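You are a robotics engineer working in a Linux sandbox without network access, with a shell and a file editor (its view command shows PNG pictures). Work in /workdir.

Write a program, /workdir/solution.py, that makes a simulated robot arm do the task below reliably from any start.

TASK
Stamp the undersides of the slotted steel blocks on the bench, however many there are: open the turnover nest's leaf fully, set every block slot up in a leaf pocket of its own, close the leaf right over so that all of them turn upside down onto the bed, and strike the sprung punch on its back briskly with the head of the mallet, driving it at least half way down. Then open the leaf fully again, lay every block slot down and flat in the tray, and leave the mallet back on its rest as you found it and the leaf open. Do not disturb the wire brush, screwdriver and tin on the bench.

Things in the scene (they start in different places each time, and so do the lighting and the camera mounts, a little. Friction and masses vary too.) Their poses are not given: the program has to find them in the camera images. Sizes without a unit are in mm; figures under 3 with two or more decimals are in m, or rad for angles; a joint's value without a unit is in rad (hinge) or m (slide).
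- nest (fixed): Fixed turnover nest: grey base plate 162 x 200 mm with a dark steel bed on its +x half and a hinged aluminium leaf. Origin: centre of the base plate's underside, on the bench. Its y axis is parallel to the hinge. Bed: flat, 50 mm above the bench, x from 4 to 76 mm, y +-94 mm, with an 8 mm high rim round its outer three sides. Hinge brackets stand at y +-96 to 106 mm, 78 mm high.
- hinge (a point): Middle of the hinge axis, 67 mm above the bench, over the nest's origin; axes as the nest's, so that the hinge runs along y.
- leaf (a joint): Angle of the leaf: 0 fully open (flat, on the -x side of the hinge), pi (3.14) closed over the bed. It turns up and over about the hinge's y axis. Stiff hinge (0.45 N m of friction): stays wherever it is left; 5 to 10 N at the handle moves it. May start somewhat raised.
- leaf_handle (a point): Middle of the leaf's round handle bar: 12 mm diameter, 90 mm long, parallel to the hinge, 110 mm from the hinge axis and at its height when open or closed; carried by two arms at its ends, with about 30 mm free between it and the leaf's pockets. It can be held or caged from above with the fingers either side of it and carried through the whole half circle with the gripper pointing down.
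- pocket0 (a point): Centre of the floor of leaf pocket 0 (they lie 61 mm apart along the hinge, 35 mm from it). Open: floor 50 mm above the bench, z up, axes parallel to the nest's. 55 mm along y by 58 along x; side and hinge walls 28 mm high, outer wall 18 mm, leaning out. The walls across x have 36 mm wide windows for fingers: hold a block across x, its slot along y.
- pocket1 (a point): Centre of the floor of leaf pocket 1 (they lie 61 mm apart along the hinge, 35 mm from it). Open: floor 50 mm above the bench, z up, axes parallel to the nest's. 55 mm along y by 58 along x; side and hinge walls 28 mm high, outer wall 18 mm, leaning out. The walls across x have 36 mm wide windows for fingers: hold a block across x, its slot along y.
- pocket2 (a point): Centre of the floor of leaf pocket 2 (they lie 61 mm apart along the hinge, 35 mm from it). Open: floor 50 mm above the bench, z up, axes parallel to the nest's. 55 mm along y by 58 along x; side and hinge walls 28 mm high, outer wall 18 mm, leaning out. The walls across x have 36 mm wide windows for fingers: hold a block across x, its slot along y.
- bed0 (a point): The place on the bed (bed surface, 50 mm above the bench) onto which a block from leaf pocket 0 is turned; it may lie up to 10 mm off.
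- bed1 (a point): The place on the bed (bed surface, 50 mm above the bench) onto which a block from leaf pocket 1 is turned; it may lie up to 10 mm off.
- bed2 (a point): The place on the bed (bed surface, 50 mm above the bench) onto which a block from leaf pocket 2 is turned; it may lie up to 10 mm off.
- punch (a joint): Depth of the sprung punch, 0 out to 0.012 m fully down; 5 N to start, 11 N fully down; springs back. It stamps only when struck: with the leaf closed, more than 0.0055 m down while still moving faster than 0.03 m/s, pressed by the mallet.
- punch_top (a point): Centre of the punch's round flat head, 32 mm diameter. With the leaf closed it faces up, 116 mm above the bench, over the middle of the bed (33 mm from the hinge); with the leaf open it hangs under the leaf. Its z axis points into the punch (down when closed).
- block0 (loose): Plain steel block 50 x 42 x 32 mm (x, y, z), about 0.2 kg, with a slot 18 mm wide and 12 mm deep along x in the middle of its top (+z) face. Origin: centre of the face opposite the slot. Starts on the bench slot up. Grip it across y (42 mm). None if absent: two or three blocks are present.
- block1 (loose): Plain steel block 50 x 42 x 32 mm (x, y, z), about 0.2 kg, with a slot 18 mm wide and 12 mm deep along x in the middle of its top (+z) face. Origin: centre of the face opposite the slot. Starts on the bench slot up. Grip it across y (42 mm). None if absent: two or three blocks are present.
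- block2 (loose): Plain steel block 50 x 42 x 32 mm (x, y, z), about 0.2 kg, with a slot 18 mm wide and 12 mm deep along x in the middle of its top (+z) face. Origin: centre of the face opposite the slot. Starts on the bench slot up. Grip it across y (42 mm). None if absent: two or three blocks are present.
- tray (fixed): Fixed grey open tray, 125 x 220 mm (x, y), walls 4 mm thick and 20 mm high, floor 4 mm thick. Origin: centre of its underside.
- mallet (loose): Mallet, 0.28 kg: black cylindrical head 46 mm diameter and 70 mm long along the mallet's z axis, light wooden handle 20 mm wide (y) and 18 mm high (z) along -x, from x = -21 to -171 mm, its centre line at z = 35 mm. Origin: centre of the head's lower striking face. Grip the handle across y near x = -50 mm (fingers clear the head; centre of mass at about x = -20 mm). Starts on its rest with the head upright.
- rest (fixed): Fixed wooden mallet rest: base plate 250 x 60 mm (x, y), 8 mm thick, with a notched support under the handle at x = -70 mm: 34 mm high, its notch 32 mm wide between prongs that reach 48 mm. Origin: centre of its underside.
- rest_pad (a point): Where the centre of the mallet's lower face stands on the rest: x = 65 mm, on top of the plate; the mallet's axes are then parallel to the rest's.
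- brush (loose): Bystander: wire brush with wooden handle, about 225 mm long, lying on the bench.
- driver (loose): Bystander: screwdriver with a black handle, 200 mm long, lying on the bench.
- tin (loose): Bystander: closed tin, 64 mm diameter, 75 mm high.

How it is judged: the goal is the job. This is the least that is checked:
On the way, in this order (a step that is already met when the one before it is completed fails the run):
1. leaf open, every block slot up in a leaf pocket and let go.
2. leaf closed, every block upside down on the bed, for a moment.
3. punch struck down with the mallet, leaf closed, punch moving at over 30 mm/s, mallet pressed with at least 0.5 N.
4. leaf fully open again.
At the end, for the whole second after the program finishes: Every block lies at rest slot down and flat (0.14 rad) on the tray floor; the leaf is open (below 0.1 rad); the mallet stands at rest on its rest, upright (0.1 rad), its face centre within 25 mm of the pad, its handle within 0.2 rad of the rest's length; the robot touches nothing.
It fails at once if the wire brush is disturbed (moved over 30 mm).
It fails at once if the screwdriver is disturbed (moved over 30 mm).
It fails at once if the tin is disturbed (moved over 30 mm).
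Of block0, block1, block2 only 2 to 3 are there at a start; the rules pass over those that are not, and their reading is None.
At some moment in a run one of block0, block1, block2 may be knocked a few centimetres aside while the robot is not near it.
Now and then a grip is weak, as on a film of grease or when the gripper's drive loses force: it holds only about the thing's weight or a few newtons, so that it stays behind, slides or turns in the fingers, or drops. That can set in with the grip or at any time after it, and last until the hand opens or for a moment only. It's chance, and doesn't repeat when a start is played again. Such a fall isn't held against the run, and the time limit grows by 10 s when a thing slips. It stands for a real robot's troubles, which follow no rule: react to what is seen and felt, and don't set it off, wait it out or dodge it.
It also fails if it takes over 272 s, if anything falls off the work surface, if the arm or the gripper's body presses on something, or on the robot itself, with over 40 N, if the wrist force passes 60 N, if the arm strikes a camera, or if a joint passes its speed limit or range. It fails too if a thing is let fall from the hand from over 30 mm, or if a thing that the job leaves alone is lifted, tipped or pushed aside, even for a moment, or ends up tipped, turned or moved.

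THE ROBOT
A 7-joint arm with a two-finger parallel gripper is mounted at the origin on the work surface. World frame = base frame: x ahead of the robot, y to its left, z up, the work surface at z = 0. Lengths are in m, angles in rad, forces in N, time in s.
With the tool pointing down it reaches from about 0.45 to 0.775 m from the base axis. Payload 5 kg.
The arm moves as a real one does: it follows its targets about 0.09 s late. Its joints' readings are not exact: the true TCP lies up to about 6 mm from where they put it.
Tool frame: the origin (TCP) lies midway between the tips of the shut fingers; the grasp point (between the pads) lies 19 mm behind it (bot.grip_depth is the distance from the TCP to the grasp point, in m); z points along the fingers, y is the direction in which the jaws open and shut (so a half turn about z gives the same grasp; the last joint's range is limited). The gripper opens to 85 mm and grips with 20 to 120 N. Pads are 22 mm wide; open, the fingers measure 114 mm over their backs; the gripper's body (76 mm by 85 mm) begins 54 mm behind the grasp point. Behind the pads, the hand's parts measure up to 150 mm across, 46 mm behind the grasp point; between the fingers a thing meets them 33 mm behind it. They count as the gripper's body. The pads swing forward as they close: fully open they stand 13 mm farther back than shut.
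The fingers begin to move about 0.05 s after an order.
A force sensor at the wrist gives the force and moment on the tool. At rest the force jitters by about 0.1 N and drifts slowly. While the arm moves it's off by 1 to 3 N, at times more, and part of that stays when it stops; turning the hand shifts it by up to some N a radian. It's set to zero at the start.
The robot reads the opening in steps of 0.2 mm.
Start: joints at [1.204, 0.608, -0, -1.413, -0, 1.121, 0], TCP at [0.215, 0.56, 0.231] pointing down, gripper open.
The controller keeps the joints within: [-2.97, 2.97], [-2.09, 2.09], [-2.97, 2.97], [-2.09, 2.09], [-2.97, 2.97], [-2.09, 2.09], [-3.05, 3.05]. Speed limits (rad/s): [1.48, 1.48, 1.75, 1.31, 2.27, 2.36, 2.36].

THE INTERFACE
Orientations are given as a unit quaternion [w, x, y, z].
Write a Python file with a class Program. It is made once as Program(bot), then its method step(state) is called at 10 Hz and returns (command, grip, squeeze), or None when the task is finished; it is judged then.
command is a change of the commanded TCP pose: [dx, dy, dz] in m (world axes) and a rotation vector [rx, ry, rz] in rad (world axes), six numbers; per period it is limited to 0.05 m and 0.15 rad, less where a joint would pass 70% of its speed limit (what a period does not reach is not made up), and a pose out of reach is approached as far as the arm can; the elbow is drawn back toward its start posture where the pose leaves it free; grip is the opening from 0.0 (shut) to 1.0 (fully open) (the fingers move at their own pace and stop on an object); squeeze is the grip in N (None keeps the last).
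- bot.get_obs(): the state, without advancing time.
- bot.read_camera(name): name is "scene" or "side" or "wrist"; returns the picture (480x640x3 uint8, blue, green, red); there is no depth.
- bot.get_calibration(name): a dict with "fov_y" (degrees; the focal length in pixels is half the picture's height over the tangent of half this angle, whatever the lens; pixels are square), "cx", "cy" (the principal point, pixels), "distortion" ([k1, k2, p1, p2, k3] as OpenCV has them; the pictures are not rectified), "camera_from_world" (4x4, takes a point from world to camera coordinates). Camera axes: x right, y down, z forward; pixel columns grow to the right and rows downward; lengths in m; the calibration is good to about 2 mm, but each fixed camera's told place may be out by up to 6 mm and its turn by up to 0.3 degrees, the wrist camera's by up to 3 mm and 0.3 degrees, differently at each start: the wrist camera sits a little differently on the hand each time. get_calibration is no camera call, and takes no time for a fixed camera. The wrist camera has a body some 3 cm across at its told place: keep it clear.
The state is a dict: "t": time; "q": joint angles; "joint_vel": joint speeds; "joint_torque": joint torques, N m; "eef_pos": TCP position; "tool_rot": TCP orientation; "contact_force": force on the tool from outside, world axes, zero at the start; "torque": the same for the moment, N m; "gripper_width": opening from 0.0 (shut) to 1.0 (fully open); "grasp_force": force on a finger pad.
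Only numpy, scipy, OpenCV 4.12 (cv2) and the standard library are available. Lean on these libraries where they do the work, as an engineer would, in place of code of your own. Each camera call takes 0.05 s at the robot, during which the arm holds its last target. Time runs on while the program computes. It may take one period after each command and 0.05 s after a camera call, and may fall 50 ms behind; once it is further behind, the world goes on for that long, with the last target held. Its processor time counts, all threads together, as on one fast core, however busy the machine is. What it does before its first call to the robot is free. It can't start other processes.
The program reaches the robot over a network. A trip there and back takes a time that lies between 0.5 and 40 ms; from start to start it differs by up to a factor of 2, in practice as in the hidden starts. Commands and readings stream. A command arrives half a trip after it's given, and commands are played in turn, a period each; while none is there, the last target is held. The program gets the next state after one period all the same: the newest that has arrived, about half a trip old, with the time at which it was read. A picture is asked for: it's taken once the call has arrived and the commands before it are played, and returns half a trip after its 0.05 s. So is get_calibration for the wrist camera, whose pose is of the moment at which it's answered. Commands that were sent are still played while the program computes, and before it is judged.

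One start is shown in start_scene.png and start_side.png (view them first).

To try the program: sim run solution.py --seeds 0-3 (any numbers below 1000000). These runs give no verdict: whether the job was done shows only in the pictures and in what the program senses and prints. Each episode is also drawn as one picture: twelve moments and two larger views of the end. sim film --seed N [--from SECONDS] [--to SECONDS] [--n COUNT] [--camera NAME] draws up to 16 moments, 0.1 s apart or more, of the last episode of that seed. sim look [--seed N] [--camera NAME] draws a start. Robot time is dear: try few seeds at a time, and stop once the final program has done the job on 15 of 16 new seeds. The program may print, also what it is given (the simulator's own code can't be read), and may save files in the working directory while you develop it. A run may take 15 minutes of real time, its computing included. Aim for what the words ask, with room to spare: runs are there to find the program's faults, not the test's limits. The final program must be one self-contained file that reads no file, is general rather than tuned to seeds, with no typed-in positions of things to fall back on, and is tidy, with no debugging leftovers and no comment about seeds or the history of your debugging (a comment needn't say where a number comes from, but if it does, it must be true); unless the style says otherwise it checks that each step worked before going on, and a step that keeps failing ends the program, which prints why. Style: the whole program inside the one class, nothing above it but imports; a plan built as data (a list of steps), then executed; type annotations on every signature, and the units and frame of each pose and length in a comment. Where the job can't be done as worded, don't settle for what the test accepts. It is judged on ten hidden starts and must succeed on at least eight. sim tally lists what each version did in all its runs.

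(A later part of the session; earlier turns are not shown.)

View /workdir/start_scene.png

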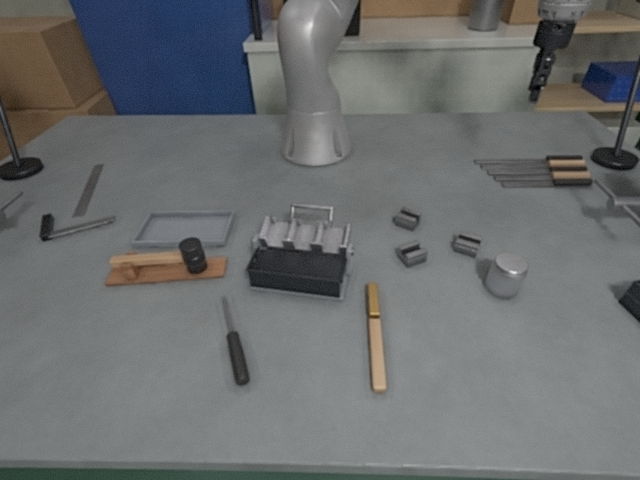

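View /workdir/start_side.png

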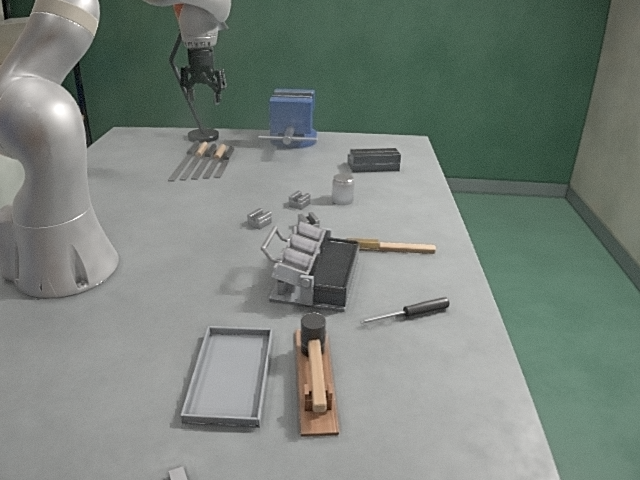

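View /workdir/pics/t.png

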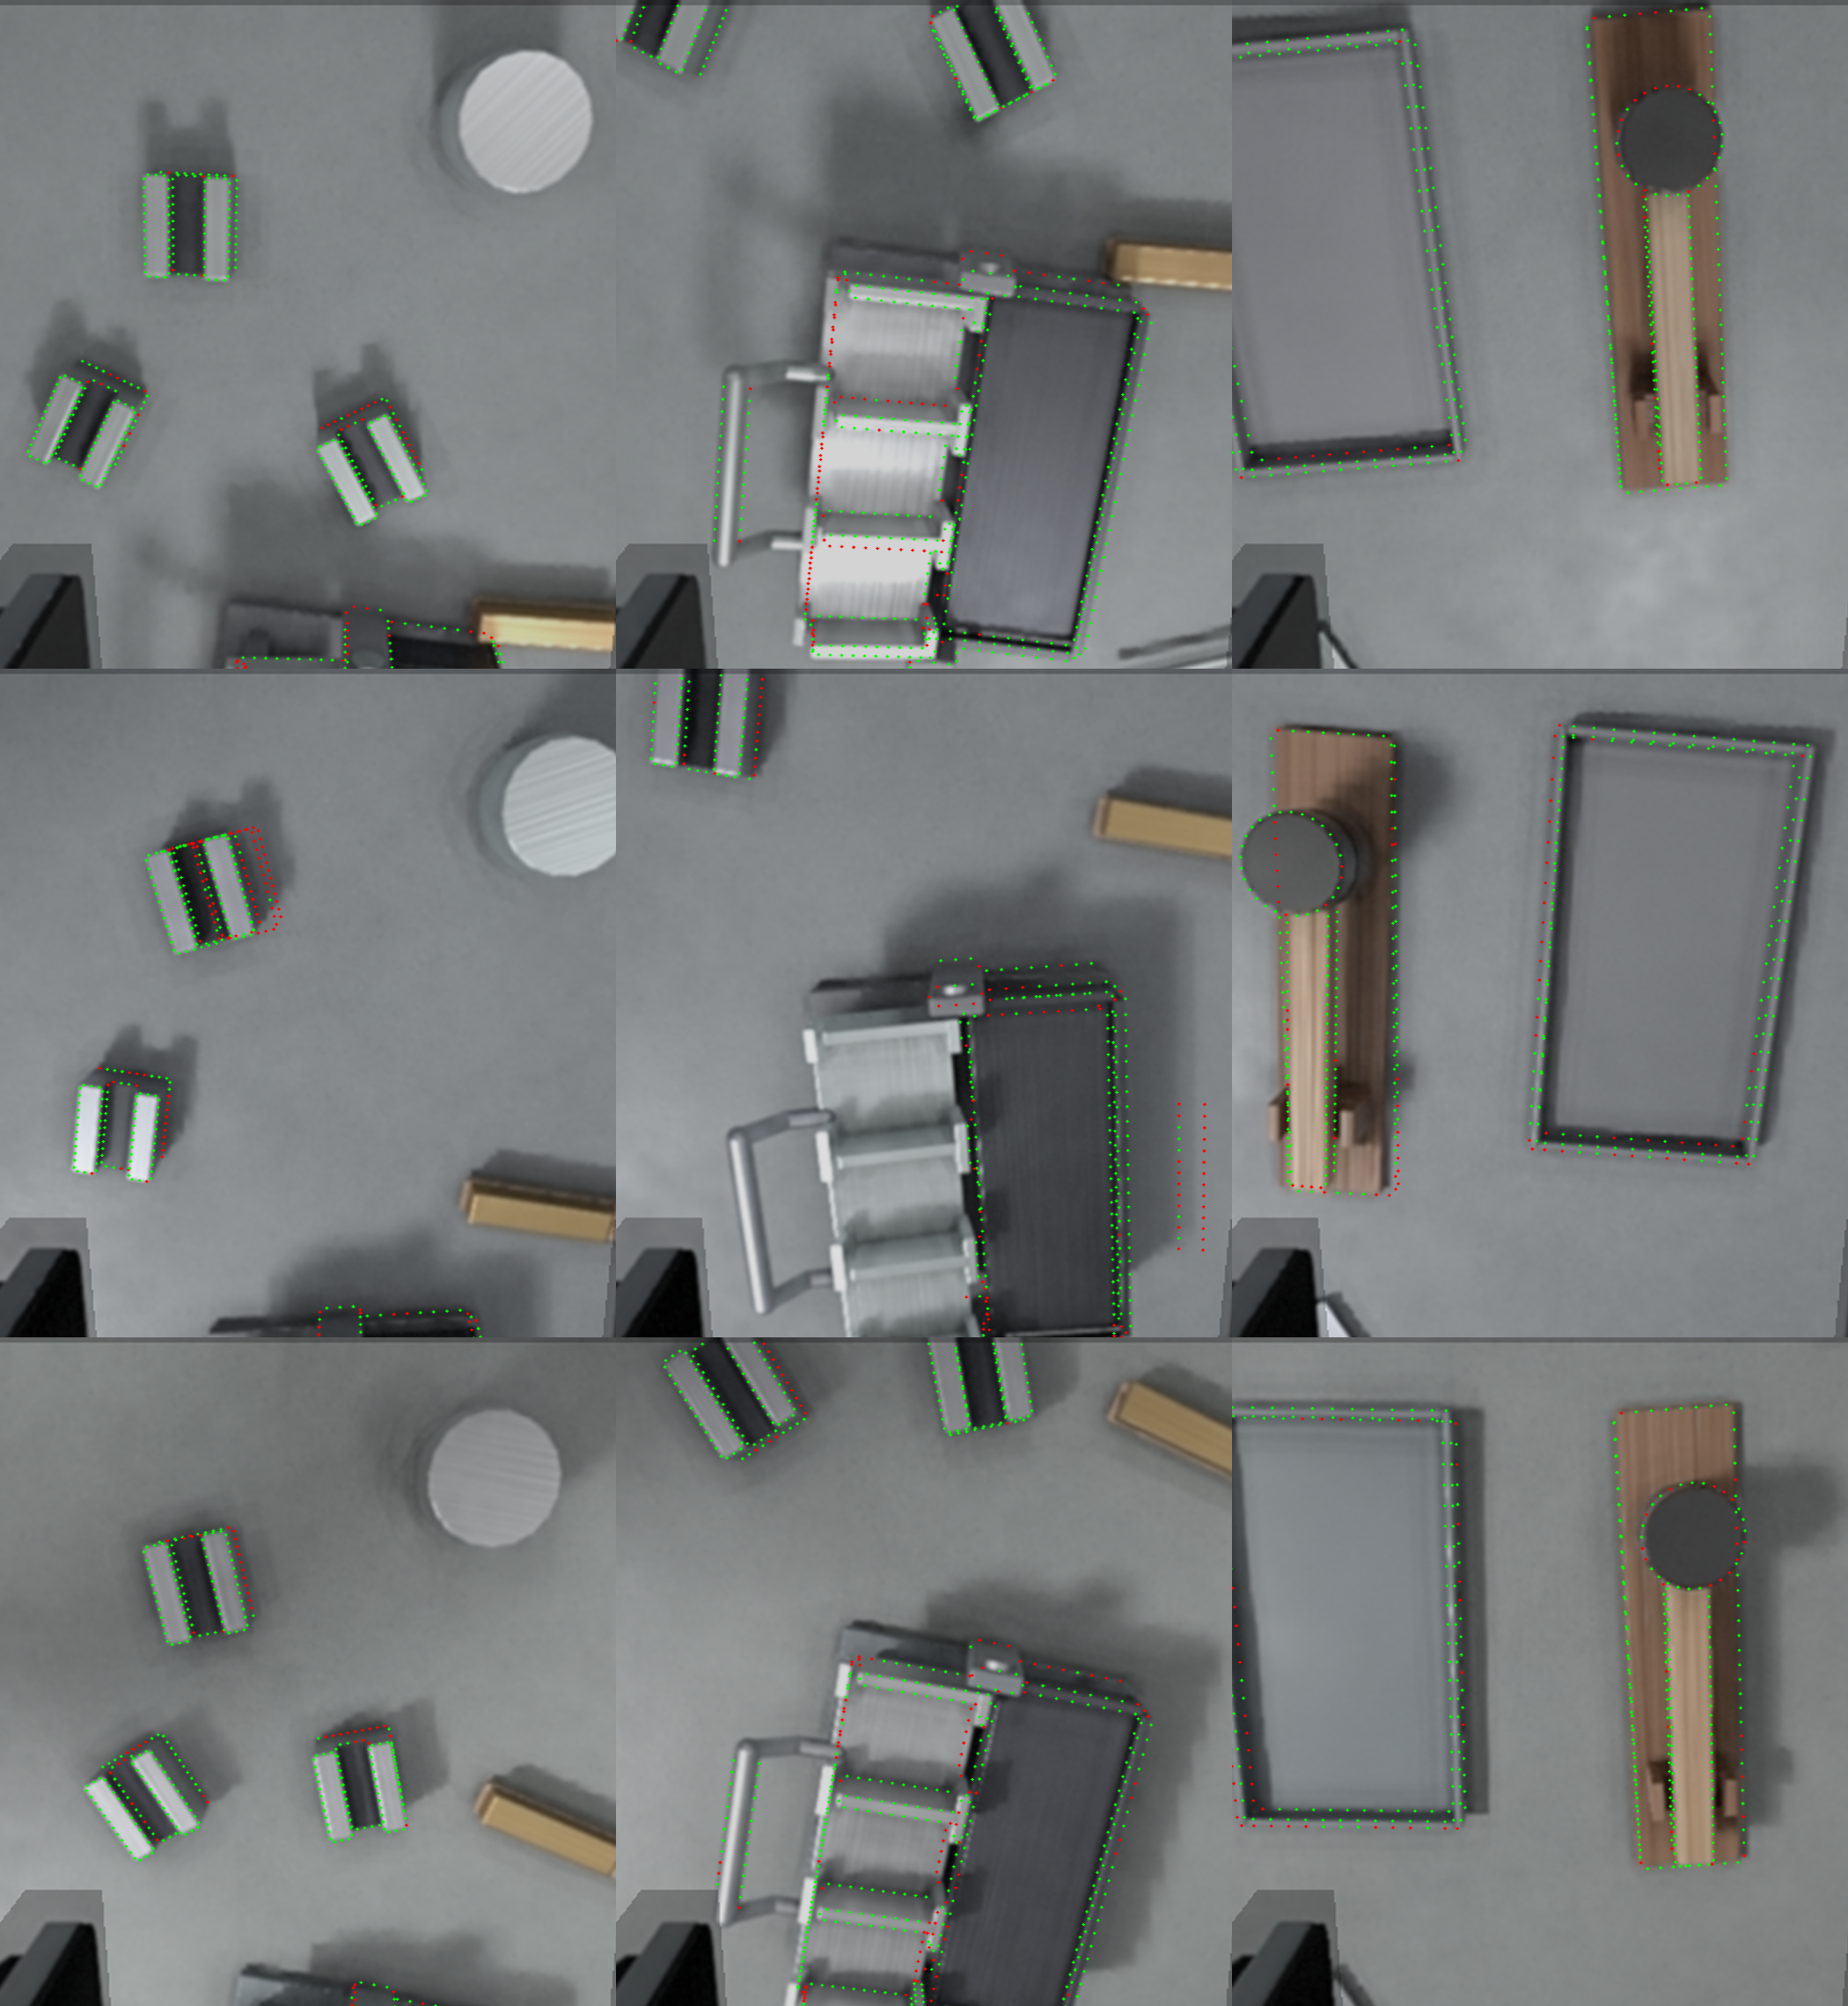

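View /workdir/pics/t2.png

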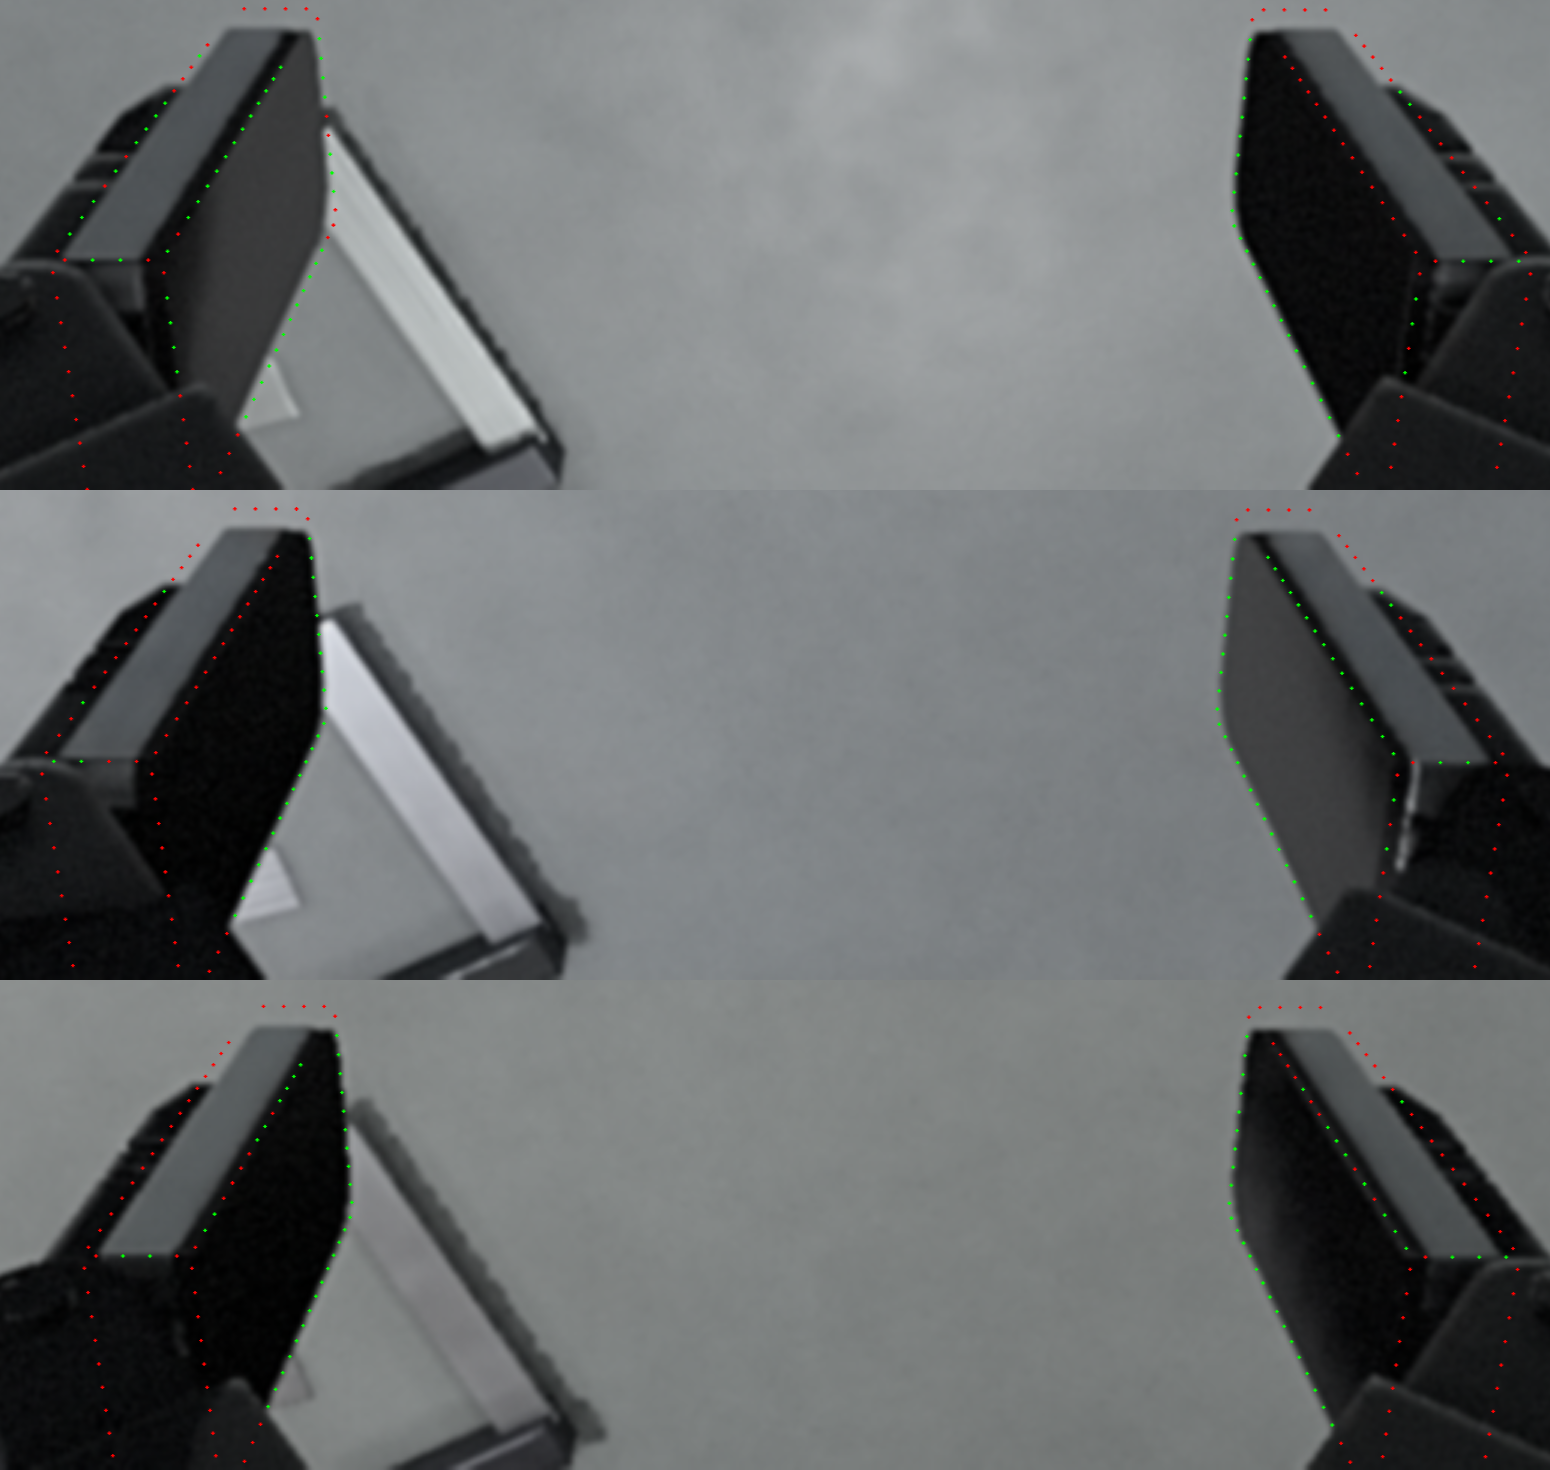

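```bash
cd /workdir; cat > t2.py <<'E'
from off import *
from scipy.optimize import minimize
data=[]
for fn in sorted(glob.glob('data/p2_*'))+['data/p1_s2.pkl']:
    sh,log=pickle.load(open(fn,'rb')); P=mk()
    data.append([(view(P,s)._replace(clear=np.ones((480,640),np.uint8)),tool(s[3])) for s in sh[2:7]])
def pads(r,yo,zb):
    rods=[]
    for s in (-1,1):
        rods+=[((-6,42.5*s,-13),(6,42.5*s,-13),0),((-11,42.5*s,-20),(-11,42.5*s,-34),0),((11,yo*s,-20),(11,yo*s,-48),0),((11,44*s,zb),(11,48*s,zb),0),((11-r,43*s,-13),(11-r,48*s,-13),0)]
    return (P.make_shape(1,[],rods,hiders=[(0,1,0,1,-100,-99)]),)
for r,yo,zb in [(2,49,-50.5),(2.5,49,-50.5),(2.5,48.7,-50),(2,48.5,-50),(3,48.5,-50)]:
    m=pads(r,yo,zb); ims=[]; print(r,yo,zb)
    for d in data:
        es=[]
        for v,T in d:
            f=P.fit(P.Thing(m,T),[v],(.003,)*3+(0,)*4,(16,10,6,3,2)); es.append(np.r_[1e3*T[:3,:3].T@(f.pose[:3,3]-T[:3,3]),f.score])
        print(np.median(es,0),np.std(es,0)); ims.append(draw(P,v,[f],3)[950:1300,200:1750])
    if (r,yo)==(2.5,49): cv2.imwrite('pics/t2.png',np.vstack(ims))
E
OMP_NUM_THREADS=1 python3 t2.py
```

View /workdir/pics/t2.png

```text
2 49 -50.5
[ 2.4866  0.0883 -3.6706  0.8738] [0.0039 0.0031 0.0152 0.0173]
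[ 0.7754 -0.8432 -2.58    0.9015] [0.0112 0.0103 0.0601 0.0048]
[-0.907   1.026  -0.813   0.9266] [0.0056 0.0088 0.0523 0.015 ]
[ 1.3864 -0.5171 -2.4375  0.9003] [0.0045 0.0105 0.1194 0.0438]
[1.9382 0.3456 0.6533 0.8867] [0.0146 0.0074 0.076  0.0232]
[ 0.3085 -1.707  -2.6015  0.8714] [0.0078 0.0068 0.0956 0.0307]
2.5 49 -50.5
[ 2.5295  0.0883 -3.5479  0.8658] [0.0067 0.0031 0.0108 0.0176]
[ 0.8164 -0.8359 -2.3315  0.8918] [0.0085 0.0085 0.0751 0.0146]
[-0.8819  1.027  -0.6787  0.9205] [0.0072 0.0075 0.0429 0.017 ]
[ 1.406  -0.5176 -2.2866  0.8879] [0.0059 0.015  0.1126 0.0378]
[1.9545 0.3448 0.7657 0.8784] [0.0119 0.009  0.1021 0.0287]
[ 0.3374 -1.713  -2.2152  0.8521] [0.0087 0.0087 0.1877 0.0362]
2.5 48.7 -50
[ 2.8051  0.0704 -3.7864  0.86  ] [0.0109 0.0048 0.0162 0.0145]
[ 1.0761 -0.8247 -2.5953  0.8944] [0.0046 0.0045 0.1023 0.0064]
[-0.6145  1.028  -0.9121  0.8864] [0.0113 0.007  0.0616 0.0193]
[ 1.6655 -0.5296 -2.5574  0.8906] [0.0207 0.0117 0.141  0.0529]
[2.2194 0.3272 0.572  0.8748] [0.0107 0.0208 0.0785 0.0292]
[ 0.6235 -1.6995 -2.4475  0.8791] [0.0083 0.0056 0.0156 0.0216]
2 48.5 -50
[ 2.9377  0.0483 -4.4039  0.9007] [0.0135 0.0116 0.0498 0.0093]
[ 1.2078 -0.8217 -2.9296  0.9006] [0.0137 0.0173 0.1992 0.0167]
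[-0.4945  1.0215 -1.6692  0.9317] [0.0359 0.018  0.0687 0.0154]
[ 1.7872 -0.532  -3.0341  0.9083] [0.0352 0.0284 0.1204 0.0291]
[2.3626 0.3192 0.2719 0.8819] [0.0334 0.0318 0.1611 0.04  ]
[ 0.7915 -1.6896 -2.8011  0.8668] [0.0301 0.0156 0.1326 0.0371]
3 48.5 -50
[ 3.0432  0.0639 -3.5203  0.8382] [0.0129 0.005  0.019  0.0107]
[ 1.31   -0.8296 -2.3129  0.8641] [0.0147 0.0086 0.0511 0.0048]
[-0.3527  1.025  -0.596   0.866 ] [0.0147 0.0099 0.0403 0.0175]
[ 1.9245 -0.5409 -2.3414  0.8533] [0.0119 0.0235 0.1639 0.039 ]
[2.4544 0.3039 0.7264 0.8335] [0.0152 0.0159 0.0618 0.0315]
[ 0.8784 -1.7168 -2.4025  0.8478] [0.0107 0.0042 0.0647 0.0145]
```

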